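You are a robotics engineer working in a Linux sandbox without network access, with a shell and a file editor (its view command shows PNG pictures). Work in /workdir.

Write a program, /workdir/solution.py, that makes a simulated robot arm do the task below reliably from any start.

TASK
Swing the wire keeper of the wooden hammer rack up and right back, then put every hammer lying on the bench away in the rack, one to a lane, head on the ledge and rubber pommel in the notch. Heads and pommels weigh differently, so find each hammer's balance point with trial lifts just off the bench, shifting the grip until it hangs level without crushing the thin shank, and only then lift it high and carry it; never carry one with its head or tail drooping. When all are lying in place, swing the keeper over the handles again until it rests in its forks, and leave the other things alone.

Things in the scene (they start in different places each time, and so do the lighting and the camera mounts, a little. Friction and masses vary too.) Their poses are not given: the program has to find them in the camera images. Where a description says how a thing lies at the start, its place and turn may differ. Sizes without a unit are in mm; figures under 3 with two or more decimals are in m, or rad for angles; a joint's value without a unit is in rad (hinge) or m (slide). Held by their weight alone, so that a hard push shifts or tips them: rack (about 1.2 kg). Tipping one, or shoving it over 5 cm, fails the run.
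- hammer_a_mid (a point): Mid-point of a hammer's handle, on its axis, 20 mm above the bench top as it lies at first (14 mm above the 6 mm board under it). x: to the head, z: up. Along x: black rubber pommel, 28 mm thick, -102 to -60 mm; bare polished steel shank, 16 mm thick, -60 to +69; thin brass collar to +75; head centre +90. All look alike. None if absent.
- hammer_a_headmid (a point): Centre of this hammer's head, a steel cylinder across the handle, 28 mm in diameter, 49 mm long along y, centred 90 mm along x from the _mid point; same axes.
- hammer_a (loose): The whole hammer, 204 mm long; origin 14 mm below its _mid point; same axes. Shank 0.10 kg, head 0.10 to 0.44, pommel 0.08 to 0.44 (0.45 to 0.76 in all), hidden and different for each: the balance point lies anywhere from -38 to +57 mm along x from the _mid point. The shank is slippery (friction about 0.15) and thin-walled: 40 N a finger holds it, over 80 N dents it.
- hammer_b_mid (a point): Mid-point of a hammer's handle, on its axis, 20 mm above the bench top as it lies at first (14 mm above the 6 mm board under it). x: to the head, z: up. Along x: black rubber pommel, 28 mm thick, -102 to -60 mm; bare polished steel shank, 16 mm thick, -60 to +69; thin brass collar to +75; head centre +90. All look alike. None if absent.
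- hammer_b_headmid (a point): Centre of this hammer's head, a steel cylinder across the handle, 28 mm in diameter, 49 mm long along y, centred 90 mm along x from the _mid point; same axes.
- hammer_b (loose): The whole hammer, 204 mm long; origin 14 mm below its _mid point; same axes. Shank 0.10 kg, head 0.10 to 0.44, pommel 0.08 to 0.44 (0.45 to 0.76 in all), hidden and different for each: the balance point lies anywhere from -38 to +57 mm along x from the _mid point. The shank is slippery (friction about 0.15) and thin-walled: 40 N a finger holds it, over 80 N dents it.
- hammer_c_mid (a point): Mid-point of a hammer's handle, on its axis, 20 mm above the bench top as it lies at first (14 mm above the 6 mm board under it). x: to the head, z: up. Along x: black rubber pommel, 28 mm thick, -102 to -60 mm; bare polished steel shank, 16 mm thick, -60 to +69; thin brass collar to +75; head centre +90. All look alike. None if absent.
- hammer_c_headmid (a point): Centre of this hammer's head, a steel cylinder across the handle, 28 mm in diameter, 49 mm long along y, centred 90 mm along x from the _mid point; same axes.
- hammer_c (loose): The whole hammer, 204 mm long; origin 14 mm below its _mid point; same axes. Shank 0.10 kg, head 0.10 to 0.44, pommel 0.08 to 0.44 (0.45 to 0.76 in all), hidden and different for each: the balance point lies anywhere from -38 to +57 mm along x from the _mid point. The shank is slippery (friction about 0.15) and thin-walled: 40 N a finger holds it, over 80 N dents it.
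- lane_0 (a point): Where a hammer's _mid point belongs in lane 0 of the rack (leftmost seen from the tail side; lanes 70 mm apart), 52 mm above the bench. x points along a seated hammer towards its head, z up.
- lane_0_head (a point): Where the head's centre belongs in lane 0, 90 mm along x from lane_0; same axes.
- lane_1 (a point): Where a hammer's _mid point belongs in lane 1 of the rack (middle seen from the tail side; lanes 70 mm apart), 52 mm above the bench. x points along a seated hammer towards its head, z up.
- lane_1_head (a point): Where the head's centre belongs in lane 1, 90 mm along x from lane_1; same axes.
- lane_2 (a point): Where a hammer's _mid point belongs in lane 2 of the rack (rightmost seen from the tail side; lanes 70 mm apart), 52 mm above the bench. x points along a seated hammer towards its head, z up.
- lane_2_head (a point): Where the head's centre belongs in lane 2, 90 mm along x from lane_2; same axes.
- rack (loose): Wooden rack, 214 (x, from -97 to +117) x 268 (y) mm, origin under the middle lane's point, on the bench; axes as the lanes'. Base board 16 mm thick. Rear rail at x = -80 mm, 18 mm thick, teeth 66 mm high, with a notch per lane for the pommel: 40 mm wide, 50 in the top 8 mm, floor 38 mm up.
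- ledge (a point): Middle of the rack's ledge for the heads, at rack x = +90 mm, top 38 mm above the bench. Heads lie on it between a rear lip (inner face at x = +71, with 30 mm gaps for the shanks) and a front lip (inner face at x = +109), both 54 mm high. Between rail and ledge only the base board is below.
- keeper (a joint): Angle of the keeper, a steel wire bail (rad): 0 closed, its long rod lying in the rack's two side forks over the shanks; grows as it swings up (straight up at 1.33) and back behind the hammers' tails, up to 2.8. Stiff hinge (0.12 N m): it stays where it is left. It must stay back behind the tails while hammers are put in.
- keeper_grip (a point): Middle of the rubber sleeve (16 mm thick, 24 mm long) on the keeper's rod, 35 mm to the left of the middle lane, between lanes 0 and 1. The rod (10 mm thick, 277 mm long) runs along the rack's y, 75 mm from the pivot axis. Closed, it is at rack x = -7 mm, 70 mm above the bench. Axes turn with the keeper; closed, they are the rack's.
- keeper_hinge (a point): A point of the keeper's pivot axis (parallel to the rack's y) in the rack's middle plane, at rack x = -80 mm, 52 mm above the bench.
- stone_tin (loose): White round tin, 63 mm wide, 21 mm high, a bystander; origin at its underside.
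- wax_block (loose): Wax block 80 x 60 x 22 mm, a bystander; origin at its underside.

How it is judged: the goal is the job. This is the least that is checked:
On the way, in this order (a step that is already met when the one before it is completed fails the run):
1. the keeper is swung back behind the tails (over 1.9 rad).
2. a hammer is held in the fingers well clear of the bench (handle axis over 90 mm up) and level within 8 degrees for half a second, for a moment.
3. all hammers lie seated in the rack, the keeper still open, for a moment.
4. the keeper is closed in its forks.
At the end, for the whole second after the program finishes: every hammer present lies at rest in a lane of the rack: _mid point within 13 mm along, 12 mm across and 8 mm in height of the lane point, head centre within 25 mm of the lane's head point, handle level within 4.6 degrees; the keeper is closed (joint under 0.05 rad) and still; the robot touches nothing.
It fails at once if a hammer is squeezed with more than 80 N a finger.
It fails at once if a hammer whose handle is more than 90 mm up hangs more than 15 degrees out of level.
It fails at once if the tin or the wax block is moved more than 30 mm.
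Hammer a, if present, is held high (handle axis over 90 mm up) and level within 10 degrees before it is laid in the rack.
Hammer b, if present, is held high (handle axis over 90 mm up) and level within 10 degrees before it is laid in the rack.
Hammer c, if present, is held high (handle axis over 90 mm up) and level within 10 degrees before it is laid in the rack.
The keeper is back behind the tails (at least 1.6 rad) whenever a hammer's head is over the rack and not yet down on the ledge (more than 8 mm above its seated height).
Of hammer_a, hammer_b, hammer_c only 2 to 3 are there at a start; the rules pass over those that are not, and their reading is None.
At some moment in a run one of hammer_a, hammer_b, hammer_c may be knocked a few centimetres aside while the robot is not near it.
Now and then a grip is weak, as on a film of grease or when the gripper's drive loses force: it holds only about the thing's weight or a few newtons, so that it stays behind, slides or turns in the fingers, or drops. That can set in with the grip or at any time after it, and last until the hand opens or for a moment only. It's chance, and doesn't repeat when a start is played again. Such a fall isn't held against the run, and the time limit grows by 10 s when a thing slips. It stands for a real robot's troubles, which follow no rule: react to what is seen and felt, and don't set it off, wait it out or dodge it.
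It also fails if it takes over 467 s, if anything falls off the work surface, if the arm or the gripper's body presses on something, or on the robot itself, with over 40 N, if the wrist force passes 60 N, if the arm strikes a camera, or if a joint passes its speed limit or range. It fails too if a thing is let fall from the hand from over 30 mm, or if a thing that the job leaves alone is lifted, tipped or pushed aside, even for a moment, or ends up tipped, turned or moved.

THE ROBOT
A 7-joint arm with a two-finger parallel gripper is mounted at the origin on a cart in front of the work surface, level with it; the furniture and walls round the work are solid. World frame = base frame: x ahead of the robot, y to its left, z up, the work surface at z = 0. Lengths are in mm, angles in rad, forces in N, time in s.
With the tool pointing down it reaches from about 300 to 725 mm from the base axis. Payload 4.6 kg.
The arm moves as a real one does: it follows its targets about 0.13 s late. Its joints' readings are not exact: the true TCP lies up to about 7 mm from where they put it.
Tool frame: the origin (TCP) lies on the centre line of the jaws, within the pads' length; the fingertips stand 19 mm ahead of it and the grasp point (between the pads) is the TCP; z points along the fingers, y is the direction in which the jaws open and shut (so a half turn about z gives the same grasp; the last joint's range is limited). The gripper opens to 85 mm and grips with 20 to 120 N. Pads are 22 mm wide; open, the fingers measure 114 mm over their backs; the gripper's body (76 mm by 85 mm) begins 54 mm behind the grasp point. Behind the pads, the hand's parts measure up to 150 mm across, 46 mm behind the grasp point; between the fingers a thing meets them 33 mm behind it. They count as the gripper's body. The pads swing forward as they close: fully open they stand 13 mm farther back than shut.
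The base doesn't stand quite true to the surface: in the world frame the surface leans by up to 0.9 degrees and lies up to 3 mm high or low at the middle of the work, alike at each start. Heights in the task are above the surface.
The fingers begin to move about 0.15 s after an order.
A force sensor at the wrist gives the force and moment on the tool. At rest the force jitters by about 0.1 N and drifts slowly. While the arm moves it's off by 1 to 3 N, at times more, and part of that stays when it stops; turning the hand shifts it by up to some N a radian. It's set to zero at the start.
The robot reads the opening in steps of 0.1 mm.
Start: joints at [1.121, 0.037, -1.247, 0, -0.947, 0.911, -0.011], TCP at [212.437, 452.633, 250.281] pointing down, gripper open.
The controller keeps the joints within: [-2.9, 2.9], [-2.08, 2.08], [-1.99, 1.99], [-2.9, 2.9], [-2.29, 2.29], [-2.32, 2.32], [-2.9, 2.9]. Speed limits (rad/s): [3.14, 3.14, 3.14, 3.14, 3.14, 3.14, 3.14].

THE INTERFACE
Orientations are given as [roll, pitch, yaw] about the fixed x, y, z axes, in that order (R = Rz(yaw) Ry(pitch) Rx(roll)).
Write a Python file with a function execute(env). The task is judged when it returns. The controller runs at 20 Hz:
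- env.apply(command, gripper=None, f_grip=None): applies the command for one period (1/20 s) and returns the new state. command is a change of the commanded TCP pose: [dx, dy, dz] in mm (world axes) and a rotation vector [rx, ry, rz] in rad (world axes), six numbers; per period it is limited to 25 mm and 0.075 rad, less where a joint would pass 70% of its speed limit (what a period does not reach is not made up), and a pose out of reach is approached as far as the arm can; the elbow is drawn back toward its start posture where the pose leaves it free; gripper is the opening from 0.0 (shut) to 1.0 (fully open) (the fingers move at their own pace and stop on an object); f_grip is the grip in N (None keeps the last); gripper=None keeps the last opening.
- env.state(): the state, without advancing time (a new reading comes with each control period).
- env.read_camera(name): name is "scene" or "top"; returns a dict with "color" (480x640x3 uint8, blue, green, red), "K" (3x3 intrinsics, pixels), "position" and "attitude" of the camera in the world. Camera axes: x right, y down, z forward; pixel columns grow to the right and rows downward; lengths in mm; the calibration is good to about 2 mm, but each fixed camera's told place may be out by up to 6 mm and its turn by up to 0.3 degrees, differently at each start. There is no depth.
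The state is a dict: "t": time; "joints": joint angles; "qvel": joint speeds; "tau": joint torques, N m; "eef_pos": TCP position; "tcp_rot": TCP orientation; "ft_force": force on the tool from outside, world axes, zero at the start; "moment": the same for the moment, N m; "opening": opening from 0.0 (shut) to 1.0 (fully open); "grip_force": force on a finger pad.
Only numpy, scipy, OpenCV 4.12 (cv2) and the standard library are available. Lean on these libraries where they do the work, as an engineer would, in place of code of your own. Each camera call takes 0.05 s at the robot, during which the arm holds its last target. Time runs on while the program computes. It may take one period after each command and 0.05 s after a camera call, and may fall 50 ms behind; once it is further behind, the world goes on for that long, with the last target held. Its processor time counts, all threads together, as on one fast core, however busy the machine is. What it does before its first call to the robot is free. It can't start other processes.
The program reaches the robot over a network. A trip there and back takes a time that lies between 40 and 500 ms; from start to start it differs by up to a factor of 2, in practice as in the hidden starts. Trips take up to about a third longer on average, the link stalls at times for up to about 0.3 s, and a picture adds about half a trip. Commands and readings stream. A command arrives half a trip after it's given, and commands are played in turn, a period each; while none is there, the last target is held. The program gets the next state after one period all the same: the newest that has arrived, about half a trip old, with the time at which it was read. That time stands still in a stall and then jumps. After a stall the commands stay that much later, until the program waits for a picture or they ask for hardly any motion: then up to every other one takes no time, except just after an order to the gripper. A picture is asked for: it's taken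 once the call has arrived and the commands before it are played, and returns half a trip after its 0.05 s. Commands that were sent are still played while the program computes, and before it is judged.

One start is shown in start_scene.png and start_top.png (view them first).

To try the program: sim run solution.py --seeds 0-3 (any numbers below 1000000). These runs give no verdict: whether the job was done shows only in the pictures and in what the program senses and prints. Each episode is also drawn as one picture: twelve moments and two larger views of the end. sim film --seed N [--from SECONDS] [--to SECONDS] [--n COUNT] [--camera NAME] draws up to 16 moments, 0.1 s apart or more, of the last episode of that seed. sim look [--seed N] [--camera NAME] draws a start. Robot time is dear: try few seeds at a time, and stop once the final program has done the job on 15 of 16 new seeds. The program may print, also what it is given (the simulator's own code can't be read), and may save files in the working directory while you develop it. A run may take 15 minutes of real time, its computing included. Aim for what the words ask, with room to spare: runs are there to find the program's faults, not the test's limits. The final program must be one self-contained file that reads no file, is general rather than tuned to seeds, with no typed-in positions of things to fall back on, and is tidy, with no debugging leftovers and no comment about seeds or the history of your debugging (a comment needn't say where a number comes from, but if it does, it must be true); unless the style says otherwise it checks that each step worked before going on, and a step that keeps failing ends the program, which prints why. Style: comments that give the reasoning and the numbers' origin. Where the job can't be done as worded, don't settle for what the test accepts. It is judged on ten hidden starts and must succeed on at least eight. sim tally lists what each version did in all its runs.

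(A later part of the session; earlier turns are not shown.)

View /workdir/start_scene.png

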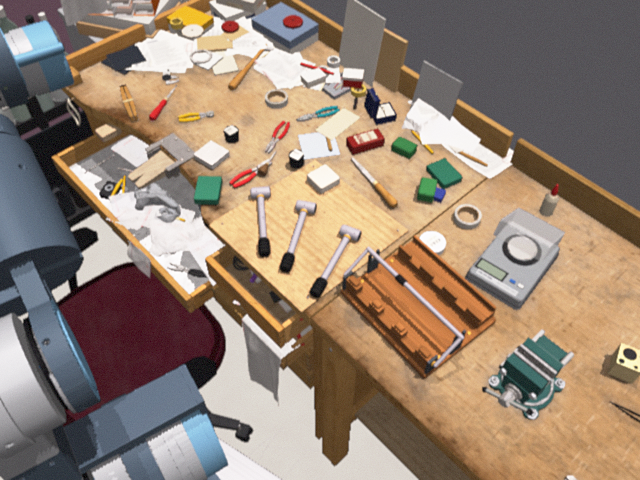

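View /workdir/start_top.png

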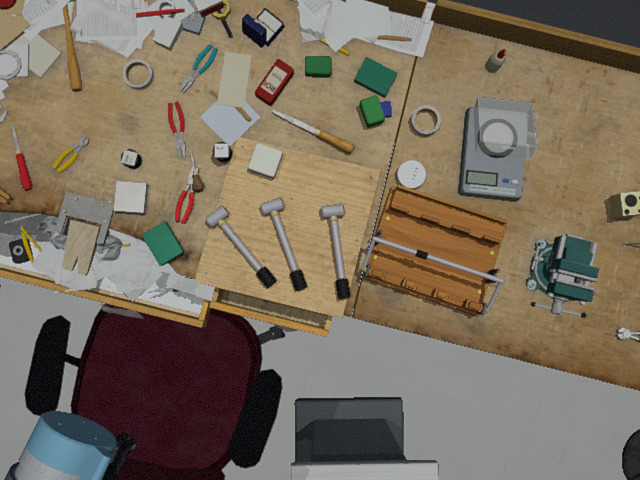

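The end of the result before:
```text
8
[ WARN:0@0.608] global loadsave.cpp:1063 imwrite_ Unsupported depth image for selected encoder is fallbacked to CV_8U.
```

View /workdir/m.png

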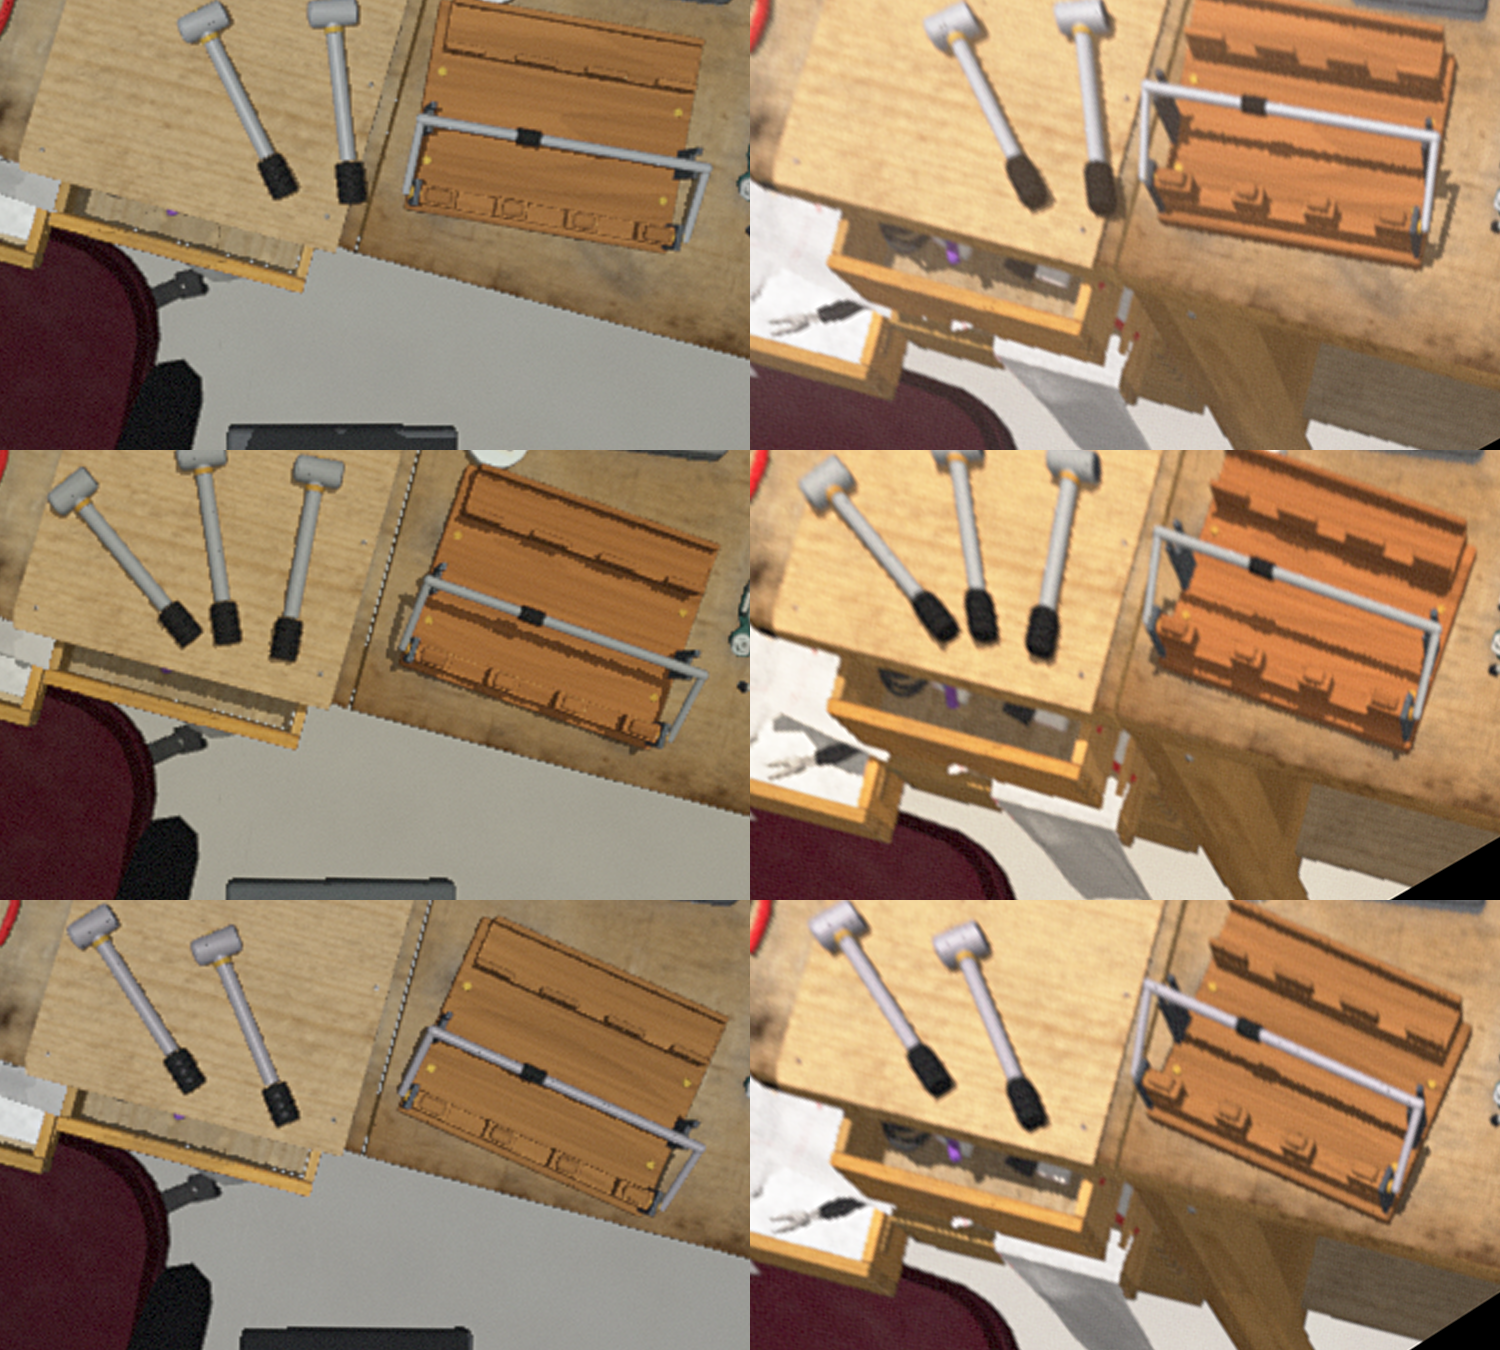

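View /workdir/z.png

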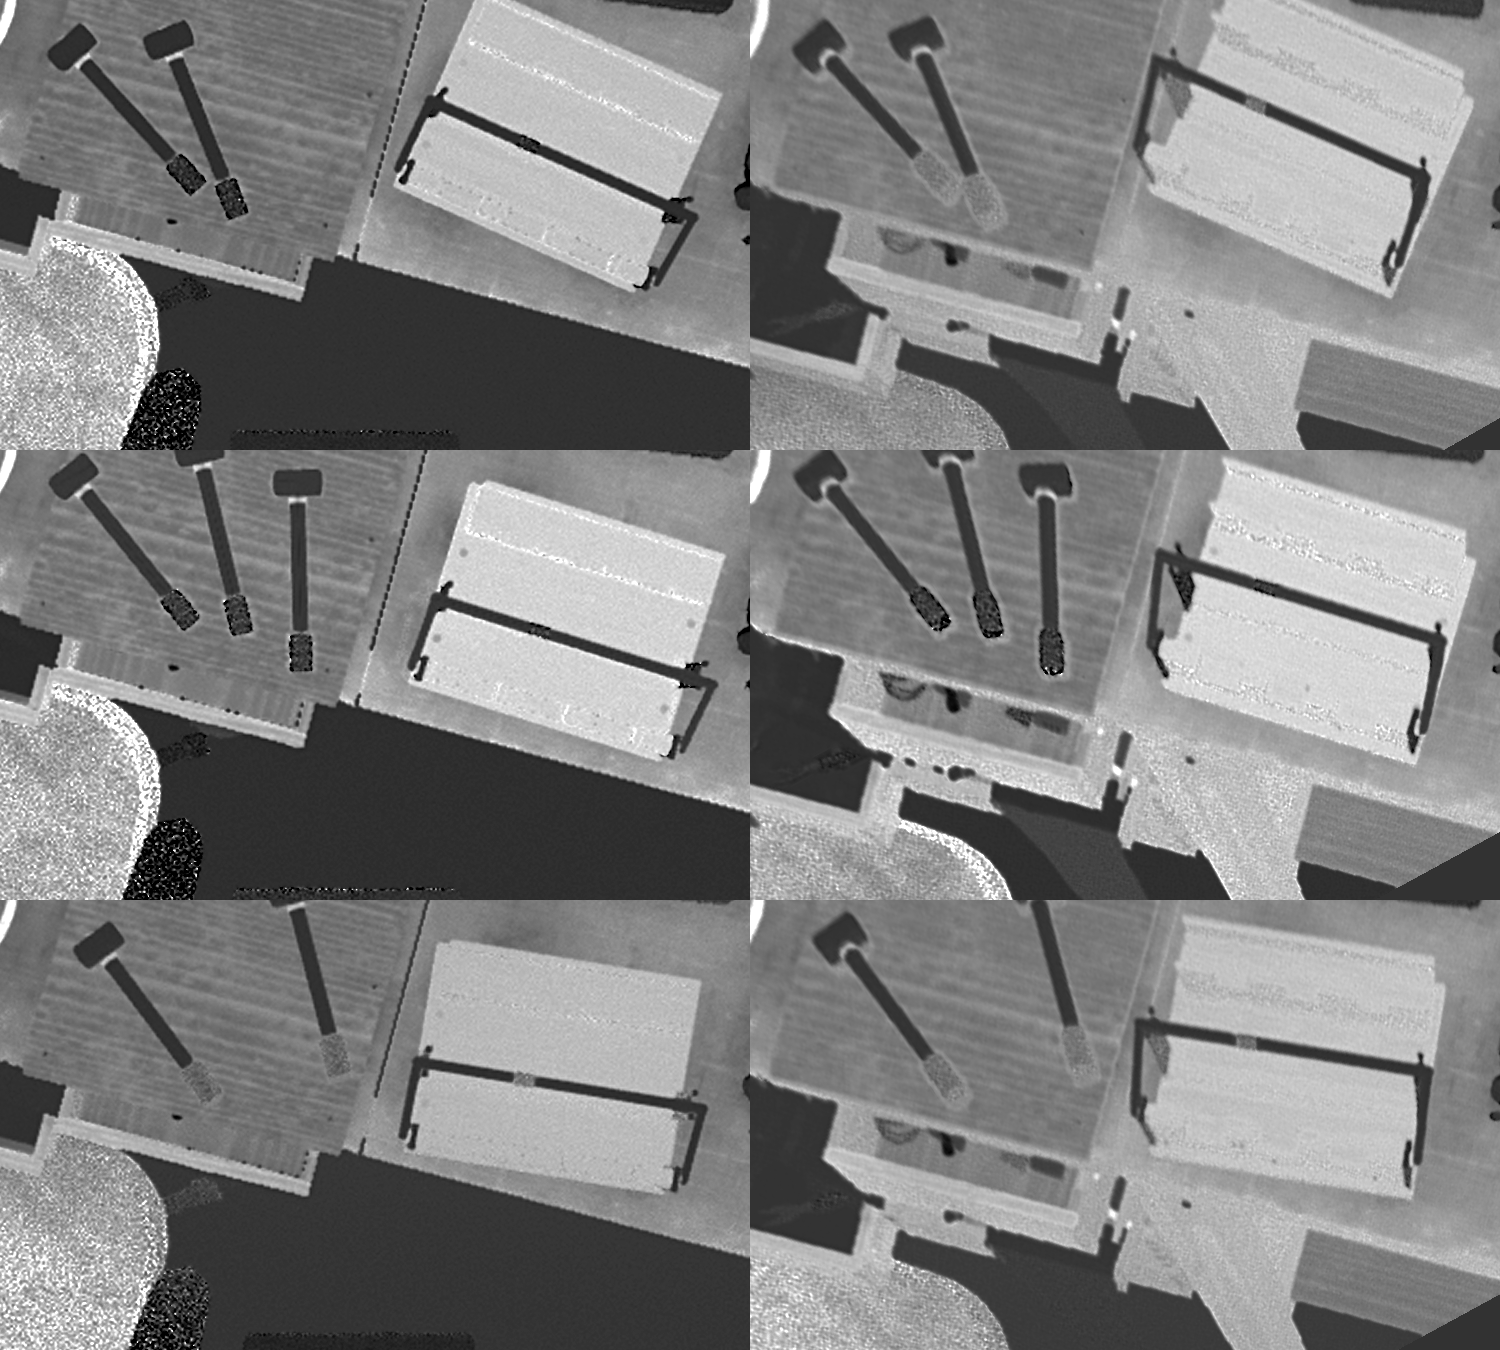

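```bash
cd /workdir; cat > e1.py <<'E'
import numpy as np, pickle
from scipy.spatial.transform import Rotation as Ro
def down(y,p=0): return Ro.from_euler('xyz',[np.pi,p,y])
def execute(env):
    log=[];pics=[];s=env.state()
    C={'p':s['eef_pos'].copy(),'R':Ro.from_euler('xyz',s['tcp_rot']),'tag':''}
    def step(p=None,R=None,**k):
        p=C['p'] if p is None else p; R=C['R'] if R is None else R
        s=env.apply(np.r_[p-C['p'],(R*C['R'].inv()).as_rotvec()],**k); C['p']=p;C['R']=R
        log.append(dict(s,cmd=p.copy(),tag=C['tag'])); return s
    def wait(n,**k):
        for _ in range(n): s=step(**k)
        return s
    def move(p,R=None,v=200):
        p=np.array(p,float);p0=C['p'];R0=C['R'];R=R0 if R is None else R;rv=(R*R0.inv()).as_rotvec()
        n=int(max(np.linalg.norm(p-p0)/v*30,np.linalg.norm(rv)/.04*1.5,6))
        for i in range(1,n+1):
            u=i/n;u=u*u*(3-2*u);step(p0+(p-p0)*u,Ro.from_rotvec(rv*u)*R0)
        return wait(16)
    def rep(t):
        wait(8);L=log[-8:];m=lambda k:np.round(np.mean([l[k] for l in L],0),3)
        print(t,'t',L[-1]['t'],'err',np.round(m('eef_pos')-C['p'],2),'F',m('ft_force'),'M',m('moment'),'op',m('opening')*85,m('grip_force'));C['tag']=t
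    def pic(t): pics.append((t,log[-1],env.read_camera('top'),env.read_camera('scene')))
    rep('start')
    move([600,220,150],down(.456));wait(20,gripper=0,f_grip=20);rep('shut');pic('shut')
    move([600,220,45]);rep('low');pic('low')
    f0=log[-1]['ft_force'][2]
    for i in range(300):
        s=step(C['p']-[0,0,.15])
        if s['ft_force'][2]-f0>4:break
    wait(15);rep('touch');zt=s['eef_pos'][2];print(zt)
    move([600,220,80]);wait(20,gripper=.6)
    m=np.array([617,137.4,0]);ax=np.array([np.cos(.456),np.sin(.456),0])
    for g in (0,25,-25):
        q=m+ax*g
        move(q+[0,0,70]);move(q+[0,0,zt+4],v=50);rep('pre%d'%g)
        wait(40,gripper=0,f_grip=45);rep('grip');pic('grip')
        move(q+[0,0,zt+10],v=20);rep('l6')
        move(q+[0,0,zt+18],v=20);rep('l14');pic('lift')
        move(q+[0,0,zt+4],v=20);rep('down');wait(25,gripper=.5);rep('open')
    move([560,-100,200],down(-.2));rep('rack');
    move([580,-100,125]);pic('r');move([560,-240,125]);pic('r2')
    for x,t in((570,.6),(500,0),(430,-.6),(380,-.6)):
        move([x,-130,170],Ro.from_euler('z',-.2)*Ro.from_euler('y',t)*down(np.pi/2));rep('k');print(np.round(log[-1]['joints'],2));pic('k')
    pickle.dump((log,pics),open('e1.pkl','wb'))
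E
time sim run e1.py --seeds 0
```

```text
seed 0: ran (91.82 s)
  peaks (forces smoothed over 0.04 s; joint_speed as a share of its limit): {'wrist_N': 25.48, 'joint_speed': 0.68}
  printed:
    start t 0.225 err [0.01 0.01 0.02] F [0.019 0.006 0.006] M [-0.001  0.     0.   ] op 85.0 0.0
    shut t 5.8833 err [0.07 0.08 0.2 ] F [ 3.28  -1.832  0.006] M [-0.067 -0.116 -0.025] op 1.19 0.0
    low t 8.9667 err [0.32 0.17 0.23] F [ 3.276 -1.92   0.072] M [-0.069 -0.115 -0.026] op 0.0 0.0
    touch t 17.2417 err [0.15 0.15 1.66] F [-4.85  -5.216 23.21 ] M [-0.708  1.447 -0.021] op 0.0 11.59
    28.816928510296034
    pre0 t 23.0917 err [0.17 0.11 0.19] F [ 3.376 -1.683  0.136] M [-0.063 -0.115 -0.029] op 51.0 0.0
    grip t 25.4917 err [-0.05  0.16  0.08] F [ 3.11  -2.18   5.272] M [-0.205 -0.095 -0.321] op 14.195 43.808
    l6 t 28.2167 err [ 0.09 -0.05  0.12] F [ 3.298 -1.797 -5.942] M [ 0.009 -0.31  -0.02 ] op 14.110000000000001 43.897
    l14 t 30.05 err [0.05 0.08 0.14] F [ 3.388 -1.715 -6.156] M [ 0.024 -0.315 -0.03 ] op 14.110000000000001 43.895
    down t 33.5583 err [0.15 0.2  1.05] F [ 0.713 -0.317 11.858] M [ 0.063  0.531 -0.028] op 14.110000000000001 45.271
    open t 35.2083 err [-0.1   0.14  0.02] F [ 3.367 -1.794  0.228] M [-0.067 -0.119 -0.03 ] op 42.5 0.0
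    pre25 t 38.5833 err [0.19 0.11 0.2 ] F [ 3.352 -1.807  0.187] M [-0.067 -0.119 -0.027] op 42.5 0.0
    grip t 40.975 err [-0.02 -0.03  0.12] F [ 2.89  -2.69   6.666] M [-0.264 -0.017 -0.11 ] op 14.195 43.771
    l6 t 43.775 err [0.02 0.03 0.13] F [ 2.54  -2.277 -4.602] M [-0.092 -0.126 -0.011] op 14.110000000000001 43.894
    l14 t 45.5583 err [0.06 0.18 0.17] F [ 2.997 -2.342 -4.662] M [-0.093 -0.211  0.008] op 14.110000000000001 43.901
    down t 48.9833 err [0.19 0.22 0.85] F [ 2.236 -0.49   8.566] M [ 0.082  0.247 -0.06 ] op 14.110000000000001 44.876
    open t 50.6 err [-0.02  0.08 -0.02] F [ 3.345 -1.824  0.123] M [-0.067 -0.115 -0.027] op 42.5 0.0
    pre-25 t 54.1833 err [0.11 0.09 0.2 ] F [ 3.237 -1.808  0.199] M [-0.065 -0.112 -0.027] op 42.5 0.0
    grip t 56.5417 err [0.25 0.02 0.21] F [ 0.715 -2.751 11.894] M [-0.199  0.41  -0.025] op 14.110000000000001 43.997
    l6 t 59.3417 err [ 0.08 -0.01  0.14] F [ 3.351 -1.586 -6.05 ] M [-0.037 -0.179 -0.028] op 14.110000000000001 43.889
    l14 t 61.1417 err [0.06 0.02 0.15] F [ 3.445 -1.778 -6.065] M [-0.045 -0.18  -0.028] op 14.110000000000001 43.893
    down t 64.5417 err [0.12 0.14 0.33] F [ 1.553 -1.943  0.796] M [-0.058  0.233 -0.039] op 14.110000000000001 44.404
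    open t 66.1917 err [0.29 0.18 0.07] F [ 3.372 -1.787  0.206] M [-0.067 -0.117 -0.028] op 42.5 0.0
    rack t 69.4917 err [-0.14  0.2   0.15] F [ 4.637 -5.103  0.043] M [-0.183 -0.16  -0.06 ] op 42.5 0.0
    k t 79.3417 err [0.09 0.08 0.11] F [-1.427  0.259  1.19 ] M [-0.077 -0.316  0.002] op 42.5 0.0
    [-0.22  1.17 -0.22 -0.02 -0.33  2.02 -1.6 ]
    k t 83.075 err [-0.05  0.12  0.08] F [-1.279  0.14   0.32 ] M [-0.005  0.044  0.004] op 42.5 0.0
    [-0.27  0.05 -1.43  0.   -0.78  0.88 -1.64]
    k t 86.525 err [ 1.69 -0.01  0.11] F [-0.811  0.25  -0.541] M [0.072 0.408 0.003] op 42.5 0.0
    [-0.47 -0.6  -1.99  0.16 -1.58 -0.39 -1.86]
    k t 89.2083 err [ 1.63  0.02 -0.07] F [-0.893  0.169 -0.504] M [0.067 0.41  0.006] op 42.5 0.0
    [-0.62 -0.6  -1.99  0.25 -1.92 -0.71 -2.02]
seed 0 drawn, picture: /workdir/pics/film_11_0.png
1 run

real	2m12.429s
user	0m0.045s
sys	0m0.004s
```

```bash
cd /workdir; python3 -c "
import pickle,cv2,numpy as np
log,pics=pickle.load(open('e1.pkl','rb'))
print([p[0] for p in pics])
def t(p): return np.hstack([cv2.resize(p[2]['color'][120:370,180:540],None,fx=1.3,fy=1.3),cv2.resize(p[3]['color'][130:380,170:530],None,fx=1.3,fy=1.3)])
I=[t(pics[i]) for i in (0,1,3,5,8,9,10,12)]
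cv2.imwrite('m.png',np.vstack([np.hstack(I[i:i+2]) for i in range(0,8,2)]))
np.set_printoptions(precision=2,suppress=True,linewidth=200)
L=[l for l in log if l['tag']=='low']
for l in L[-50::2]: print(round(l['t'],2),l['cmd'][2].round(2),l['eef_pos'][2].round(2),l['ft_force'])
L=[l for l in log if l['tag']=='pre0']
for l in L[:40]: print(round(l['t'],2),round(l['opening']*85,1),round(l['grip_force'],1),l['ft_force'],l['moment'])
L=[l for l in log if l['tag']=='rack']
for l in L[:70:3]: print(round(l['t'],2),l['cmd'],l['eef_pos'],l['ft_force'],l['moment'])
"
```

View /workdir/m.png

View /workdir/pics/film_11_0.png

```text
['shut', 'low', 'grip', 'lift', 'grip', 'lift', 'grip', 'lift', 'r', 'r2', 'k', 'k', 'k', 'k']
14.77 30.9 32.56 [ 3.34 -1.81  0.17]
14.89 30.6 32.19 [ 3.24 -1.96  0.11]
14.97 30.3 31.94 [ 3.26 -1.8   0.07]
15.09 30.0 31.59 [ 3.17 -1.78  0.15]
15.18 29.7 31.31 [ 3.22 -1.76  0.11]
15.27 29.4 31.06 [ 3.3  -1.91  0.1 ]
15.38 29.1 30.74 [ 3.35 -1.97  0.16]
15.48 28.8 30.43 [ 3.14 -1.88  0.17]
15.59 28.5 30.11 [ 3.26 -2.03  0.2 ]
15.68 28.2 29.84 [ 3.53 -1.92  0.04]
15.78 27.9 29.54 [ 3.5  -1.79  0.05]
15.89 27.6 29.23 [ 3.41 -1.86  0.06]
15.97 27.3 28.99 [ 3.28 -1.69  0.06]
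16.06 27.0 28.82 [ 2.15 -2.42  4.61]
16.16 27.0 28.77 [ 0.76 -2.86  8.33]
16.28 27.0 28.73 [-0.95 -3.59 13.01]
16.37 27.0 28.7 [-1.98 -4.11 16.39]
16.48 27.0 28.67 [-3.46 -4.57 20.62]
16.59 27.0 28.66 [-4.26 -5.02 22.27]
16.68 27.0 28.66 [-4.52 -5.02 22.53]
16.78 27.0 28.66 [-4.64 -5.15 22.81]
16.89 27.0 28.66 [-4.68 -5.21 22.93]
16.98 27.0 28.66 [-4.71 -5.15 23.19]
17.07 27.0 28.66 [-4.86 -5.26 23.16]
17.19 27.0 28.66 [-4.96 -5.28 23.43]
23.14 51.0 0.0 [ 3.35 -1.66  0.1 ] [-0.07 -0.11 -0.03]
23.18 51.0 0.0 [ 3.26 -1.74  0.15] [-0.06 -0.12 -0.03]
23.23 51.0 0.0 [ 3.34 -1.77  0.21] [-0.07 -0.12 -0.03]
23.28 51.0 0.0 [ 3.33 -1.78  0.15] [-0.06 -0.12 -0.03]
23.34 51.0 0.0 [ 3.4  -1.74  0.11] [-0.07 -0.12 -0.02]
23.39 51.0 0.0 [ 3.32 -1.71  0.14] [-0.07 -0.12 -0.03]
23.44 51.0 0.0 [ 3.32 -1.61  0.12] [-0.07 -0.12 -0.03]
23.49 51.0 0.0 [ 3.43 -1.56  0.12] [-0.06 -0.12 -0.03]
23.53 51.0 0.0 [ 3.33 -1.6   0.04] [-0.07 -0.12 -0.03]
23.58 51.0 0.0 [ 3.47 -1.69  0.07] [-0.07 -0.12 -0.03]
23.63 46.3 0.0 [ 3.41 -1.8  -0.05] [-0.08 -0.12 -0.03]
23.68 39.0 0.0 [ 3.27 -1.76  0.1 ] [-0.07 -0.12 -0.03]
23.73 32.8 0.0 [ 3.33 -1.79  0.06] [-0.06 -0.12 -0.03]
23.77 26.6 0.0 [ 3.34 -1.76  0.05] [-0.07 -0.12 -0.03]
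23.81 20.3 1.4 [ 2.95 -0.71  0.89] [ 0.29  0.05 -0.04]
23.89 14.2 43.8 [ 3.14 -2.15  5.85] [-0.2  -0.09 -0.32]
23.94 14.2 43.8 [ 3.3  -2.14  6.04] [-0.2  -0.11 -0.32]
23.99 14.2 43.8 [ 3.18 -2.18  5.98] [-0.21 -0.11 -0.32]
24.04 14.2 43.8 [ 3.17 -2.18  5.94] [-0.21 -0.11 -0.33]
24.06 14.2 43.8 [ 3.18 -2.2   5.94] [-0.2  -0.11 -0.33]
24.06 14.2 43.8 [ 3.18 -2.2   5.94] [-0.2  -0.11 -0.33]
24.06 14.2 43.8 [ 3.18 -2.2   5.94] [-0.2  -0.11 -0.33]
24.06 14.2 43.8 [ 3.18 -2.2   5.94] [-0.2  -0.11 -0.33]
24.06 14.2 43.8 [ 3.18 -2.2   5.94] [-0.2  -0.11 -0.33]
24.34 14.2 43.8 [ 3.18 -2.28  5.96] [-0.2  -0.11 -0.33]
24.39 14.2 43.8 [ 3.21 -2.16  5.95] [-0.2  -0.11 -0.32]
24.44 14.2 43.8 [ 3.2  -2.17  5.97] [-0.2  -0.11 -0.33]
24.49 14.2 43.8 [ 3.27 -2.16  5.97] [-0.2  -0.12 -0.32]
24.5 14.2 43.8 [ 3.2  -2.24  5.94] [-0.2  -0.11 -0.32]
24.55 14.2 43.8 [ 3.28 -2.23  5.88] [-0.2  -0.11 -0.33]
24.64 14.2 43.8 [ 3.01 -2.24  6.16] [-0.22 -0.08 -0.32]
24.68 14.2 43.8 [ 3.04 -2.19  5.79] [-0.21 -0.08 -0.31]
24.72 14.2 43.8 [ 3.   -2.25  5.72] [-0.2  -0.08 -0.32]
24.77 14.2 43.8 [ 3.01 -2.25  5.69] [-0.21 -0.08 -0.32]
24.82 14.2 43.8 [ 3.05 -2.19  5.63] [-0.21 -0.07 -0.32]
24.88 14.2 43.8 [ 3.02 -2.21  5.62] [-0.2  -0.08 -0.33]
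24.93 14.2 43.8 [ 3.02 -2.18  5.57] [-0.21 -0.09 -0.31]
24.98 14.2 43.8 [ 3.07 -2.21  5.54] [-0.21 -0.09 -0.32]
25.03 14.2 43.8 [ 3.09 -2.13  5.49] [-0.21 -0.09 -0.33]
25.08 14.2 43.8 [ 3.02 -2.16  5.36] [-0.2  -0.09 -0.32]
69.54 [ 560.47 -100.    198.25] [560.07 -99.89 200.29] [ 4.61 -5.09 -0.  ] [-0.18 -0.16 -0.06]
69.67 [ 566.01 -100.    177.46] [560.16 -99.91 200.36] [ 4.79 -5.15  0.03] [-0.19 -0.16 -0.06]
69.85 [ 573.99 -100.    147.54] [560.24 -99.93 200.44] [ 4.64 -5.13 -0.07] [-0.18 -0.16 -0.06]
69.99 [ 579.53 -100.    126.75] [560.35 -99.95 199.73] [ 4.45 -4.77  0.89] [-0.18 -0.13 -0.06]
70.13 [ 580. -100.  125.] [ 564.37 -100.51  186.08] [ 5.3  -5.06  0.1 ] [-0.19 -0.15 -0.06]
70.29 [ 580. -100.  125.] [ 571.67 -100.34  156.6 ] [ 4.67 -5.28  0.38] [-0.18 -0.16 -0.06]
70.44 [ 580. -100.  125.] [ 577.53 -100.04  132.73] [ 4.65 -4.89 -0.81] [-0.18 -0.19 -0.06]
70.58 [ 580. -100.  125.] [579.5  -99.93 125.99] [ 4.88 -5.12 -0.01] [-0.18 -0.18 -0.06]
70.74 [ 580. -100.  125.] [580.18 -99.96 125.64] [ 4.57 -5.2   0.27] [-0.19 -0.17 -0.06]
72.09 [ 579.87 -100.92  125.  ] [580.09 -99.92 125.18] [ 4.72 -5.28  0.28] [-0.18 -0.17 -0.06]
72.25 [ 578.1 -113.3  125. ] [580.09 -99.92 125.18] [ 4.68 -5.29  0.31] [-0.18 -0.16 -0.07]
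72.4 [ 574.81 -136.3   125.  ] [580.09 -99.92 125.18] [ 4.74 -5.42  0.2 ] [-0.2  -0.17 -0.07]
72.53 [ 570.71 -165.    125.  ] [ 579.92 -100.75  125.11] [ 4.82 -4.54  0.35] [-0.15 -0.17 -0.07]
72.7 [ 566.5  -194.53  125.  ] [ 578.19 -111.03  124.46] [ 4.34 -4.51  0.49] [-0.15 -0.16 -0.06]
72.85 [ 562.86 -219.97  125.  ] [ 575.92 -129.37  124.78] [ 5.1  -4.72  0.17] [-0.16 -0.16 -0.06]
72.99 [ 560.51 -236.43  125.  ] [ 572.4  -154.79  124.98] [ 5.06 -5.78 -0.86] [-0.18 -0.16 -0.06]
73.14 [ 560. -240.  125.] [ 568.2  -184.1   124.98] [ 4.52 -5.13  0.3 ] [-0.19 -0.16 -0.06]
73.3 [ 560. -240.  125.] [ 564.06 -212.41  124.99] [ 4.41 -5.26  0.27] [-0.21 -0.16 -0.06]
73.45 [ 560. -240.  125.] [ 561.28 -231.49  125.06] [ 4.67 -6.31  0.01] [-0.22 -0.17 -0.06]
73.6 [ 560. -240.  125.] [ 560.17 -238.9   125.1 ] [ 4.8  -5.71  0.28] [-0.21 -0.16 -0.07]
73.75 [ 560. -240.  125.] [ 560.11 -239.64  125.18] [ 4.75 -5.    0.19] [-0.19 -0.16 -0.06]
73.88 [ 560. -240.  125.] [ 560.13 -239.7   125.2 ] [ 4.8  -5.09  0.17] [-0.18 -0.16 -0.06]
75.21 [ 560.07 -239.25  125.31] [ 560.1  -239.9   125.19] [ 4.64 -5.2   0.26] [-0.18 -0.16 -0.06]
75.38 [ 560.26 -237.11  126.18] [ 560.1  -239.9   125.19] [ 4.66 -5.15  0.16] [-0.18 -0.16 -0.06]
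```

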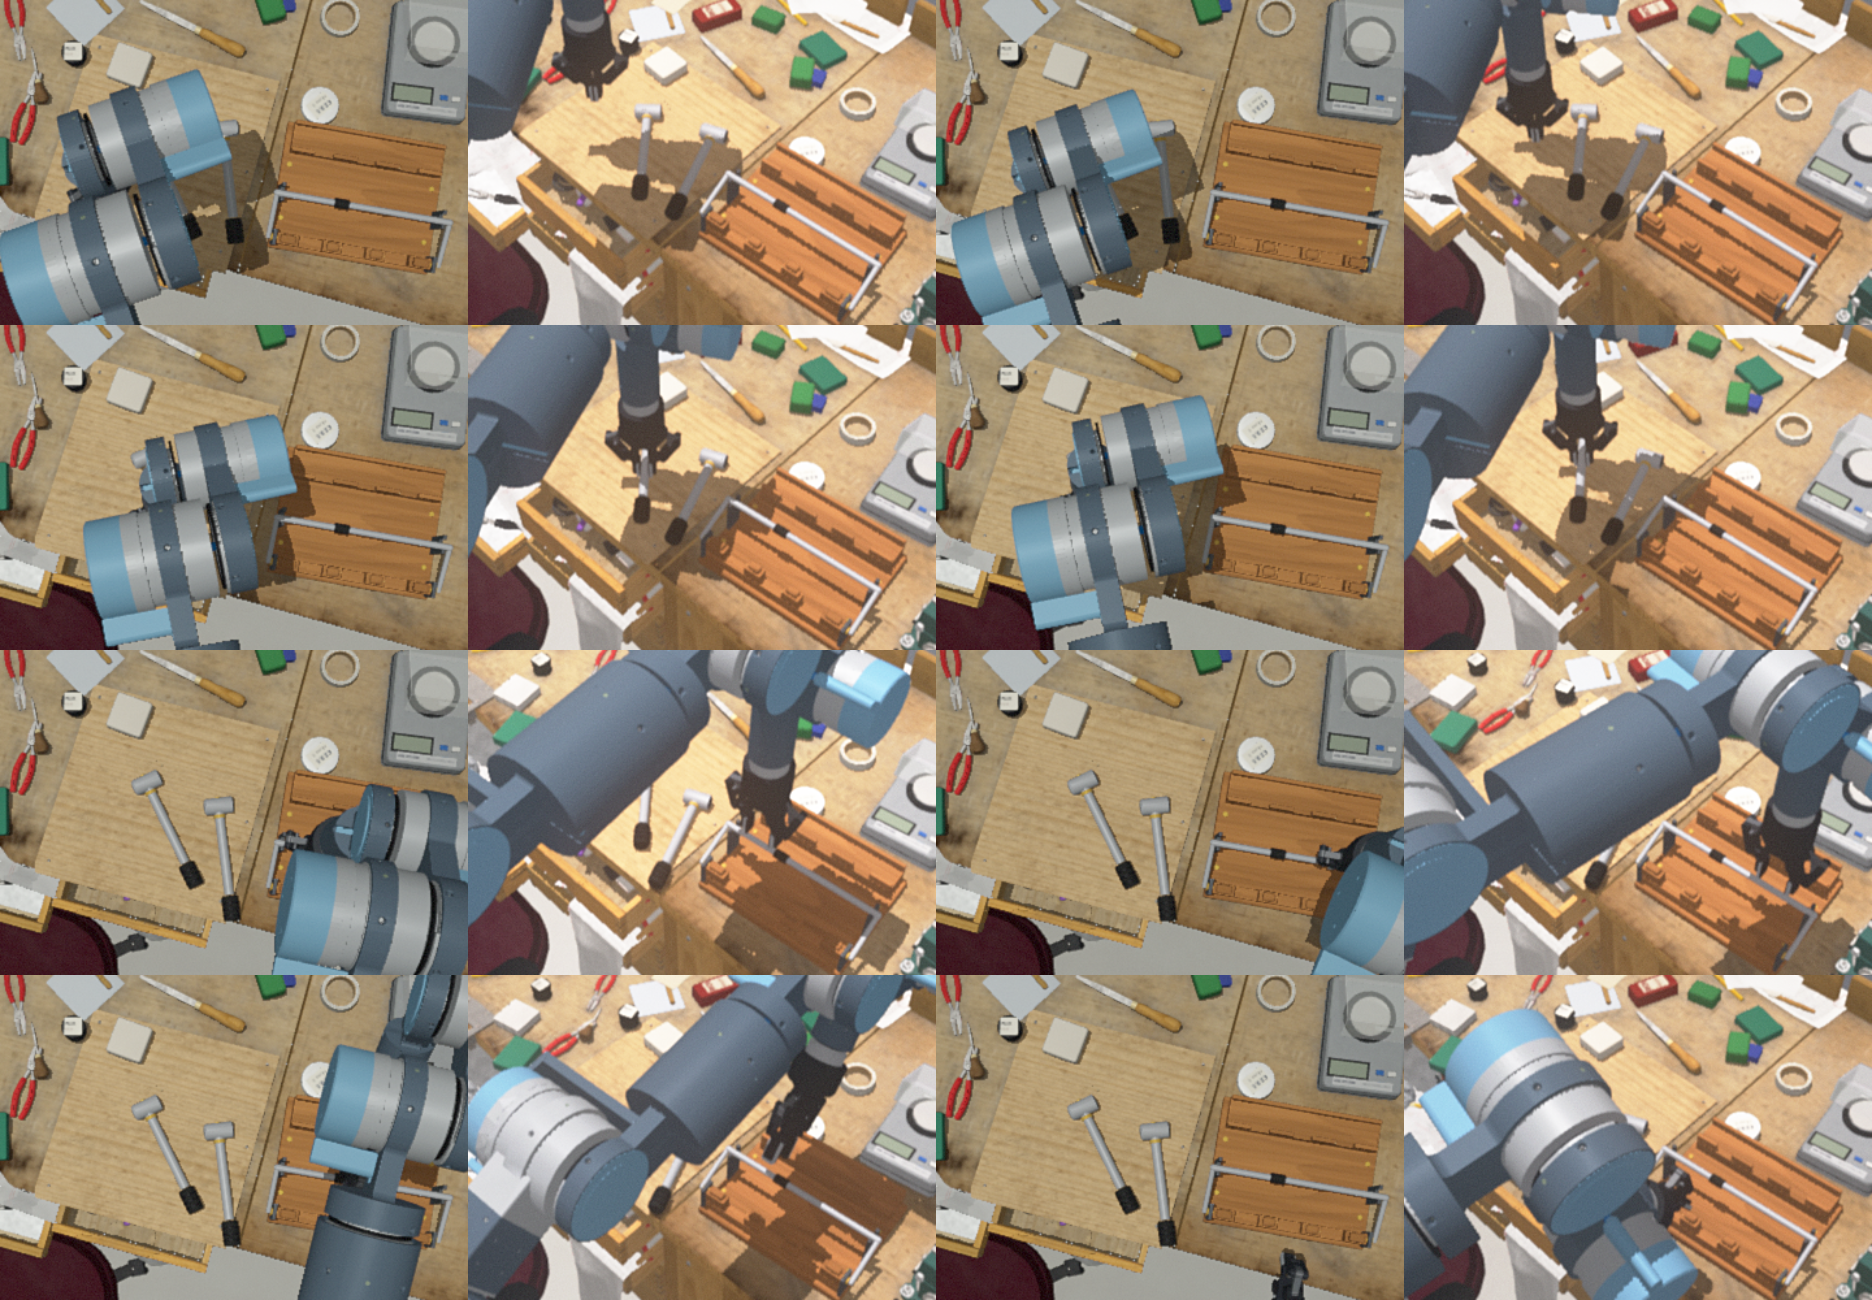

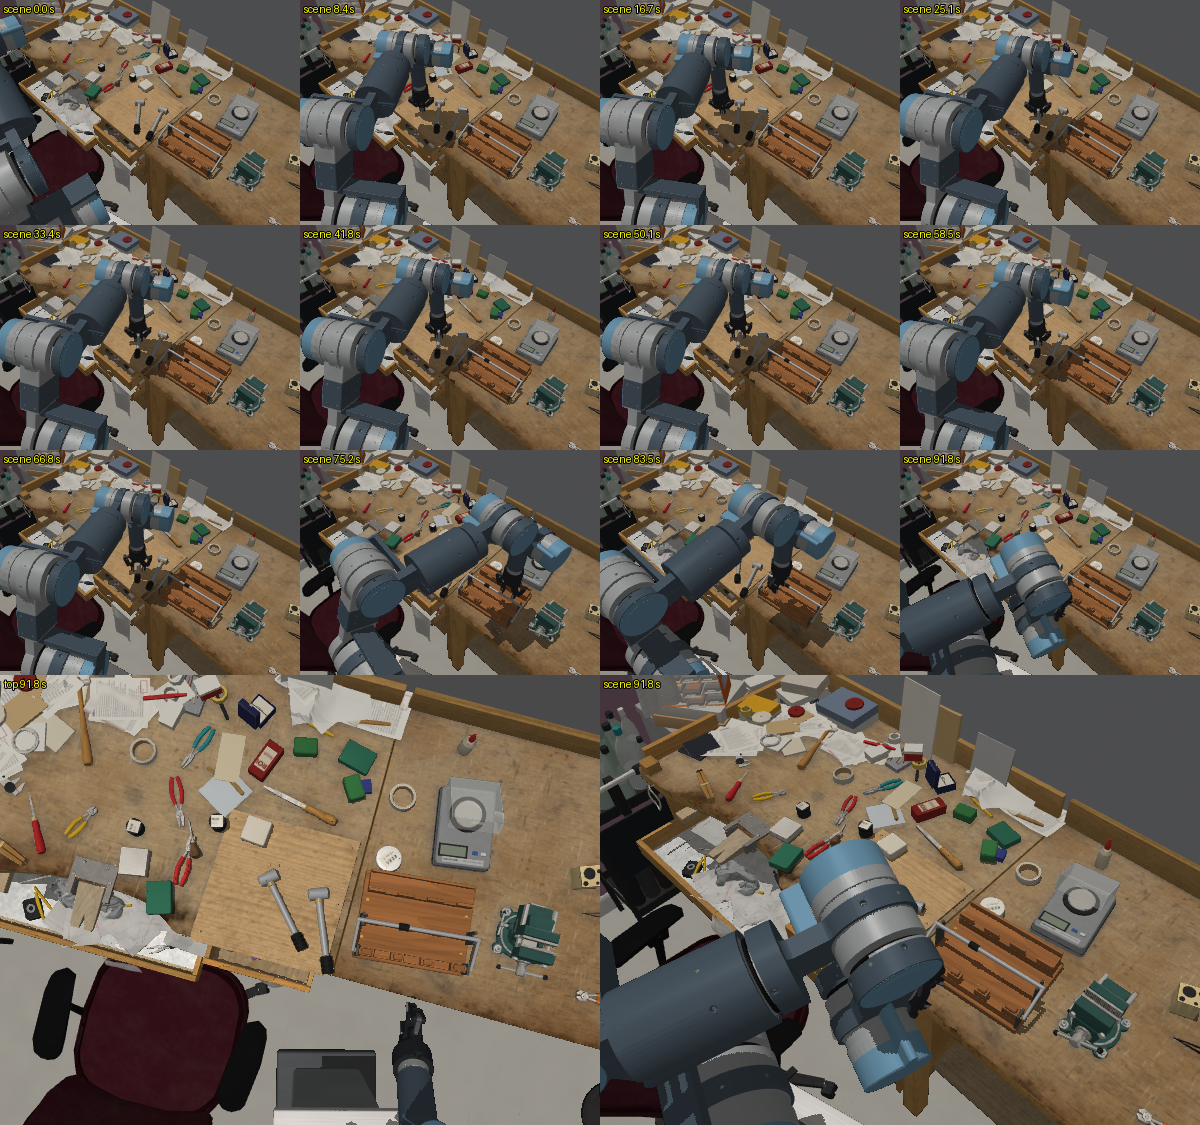

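```bash
cd /workdir; cat > o2.py <<'E'
import pickle,cv2,numpy as np,glob
from scipy.spatial.transform import Rotation as Ro
log,pics=pickle.load(open('e1.pkl','rb'))
I=[];J=[]
for i in (0,1,3,7,8,9):
    t,s,_,c=pics[i]
    R=Ro.from_euler('xyz',c['attitude']).as_matrix();q=c['K']@R.T@(s['eef_pos']-c['position']);u,v=(q[:2]/q[2]).round().astype(int)
    im=c['color'].astype('f4');blk=np.percentile(cv2.blur(im,(3,3)).reshape(-1,3),.3,axis=0);im-=blk
    w=(im[...,2]-im[...,0])/(im.sum(2)+60)
    cr=lambda a:cv2.resize(a[v-45:v+35,u-35:u+35],None,fx=4.4,fy=4.4,interpolation=cv2.INTER_CUBIC)
    a=cr(c['color']);cv2.circle(a,(int(35.5*4.4),int(45.5*4.4)),3,(0,0,255),-1);I.append(a);J.append(np.dstack([np.clip(cr(w)*500+40,0,255).astype('u1')]*3))
cv2.imwrite('m.png',np.vstack([np.hstack(I),np.hstack(J)]))
for f in sorted(glob.glob('data/g*')):
    d=pickle.load(open(f,'rb'))
    print(f,[np.percentile(cv2.blur(d[n][0]['color'],(3,3)).reshape(-1,3),[.3,50,99],axis=0).astype(int).tolist() for n in('top','scene')])
E
python3 o2.py
```

View /workdir/m.png

```text
data/g0_498377.pkl [[[14, 11, 16], [104, 135, 153], [187, 193, 195]], [[42, 36, 44], [122, 140, 164], [242, 244, 247]]]
data/g1_498194.pkl [[[12, 10, 14], [97, 133, 155], [179, 192, 195]], [[23, 21, 24], [110, 135, 158], [237, 246, 250]]]
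data/g2_499499.pkl [[[13, 10, 15], [105, 134, 152], [192, 194, 194]], [[23, 20, 22], [112, 134, 154], [244, 246, 248]]]
data/g3_484203.pkl [[[11, 9, 14], [104, 136, 157], [193, 200, 202]], [[20, 18, 21], [113, 135, 154], [244, 247, 250]]]
data/g4_500415.pkl [[[10, 8, 10], [108, 141, 150], [186, 185, 184]], [[28, 23, 28], [116, 145, 166], [243, 244, 248]]]
data/g5_474561.pkl [[[9, 7, 9], [104, 138, 148], [186, 184, 182]], [[17, 15, 18], [112, 136, 154], [249, 247, 249]]]
data/g6_482333.pkl [[[9, 7, 9], [100, 128, 135], [171, 170, 171]], [[20, 17, 19], [117, 142, 161], [243, 241, 248]]]
data/g7_473507.pkl [[[11, 8, 10], [103, 141, 153], [187, 189, 186]], [[30, 28, 33], [110, 139, 163], [243, 246, 248]]]
data/g8_499544.pkl [[[8, 6, 9], [95, 124, 137], [175, 177, 176]], [[28, 28, 30], [108, 129, 149], [243, 245, 248]]]
data/g9_472188.pkl [[[11, 9, 11], [108, 140, 152], [190, 193, 193]], [[18, 15, 18], [115, 136, 155], [246, 245, 249]]]
```

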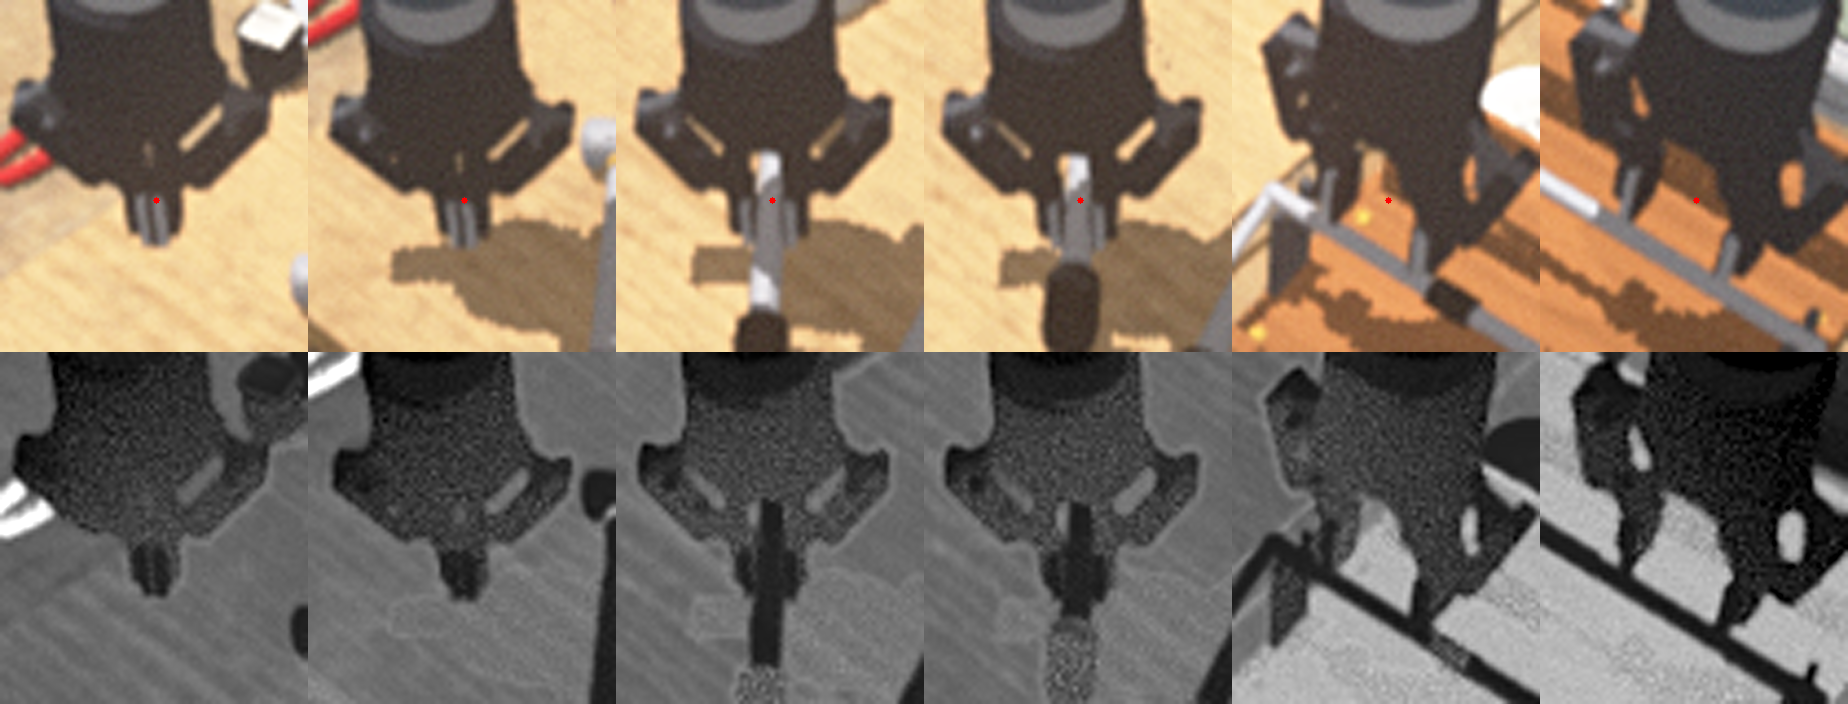

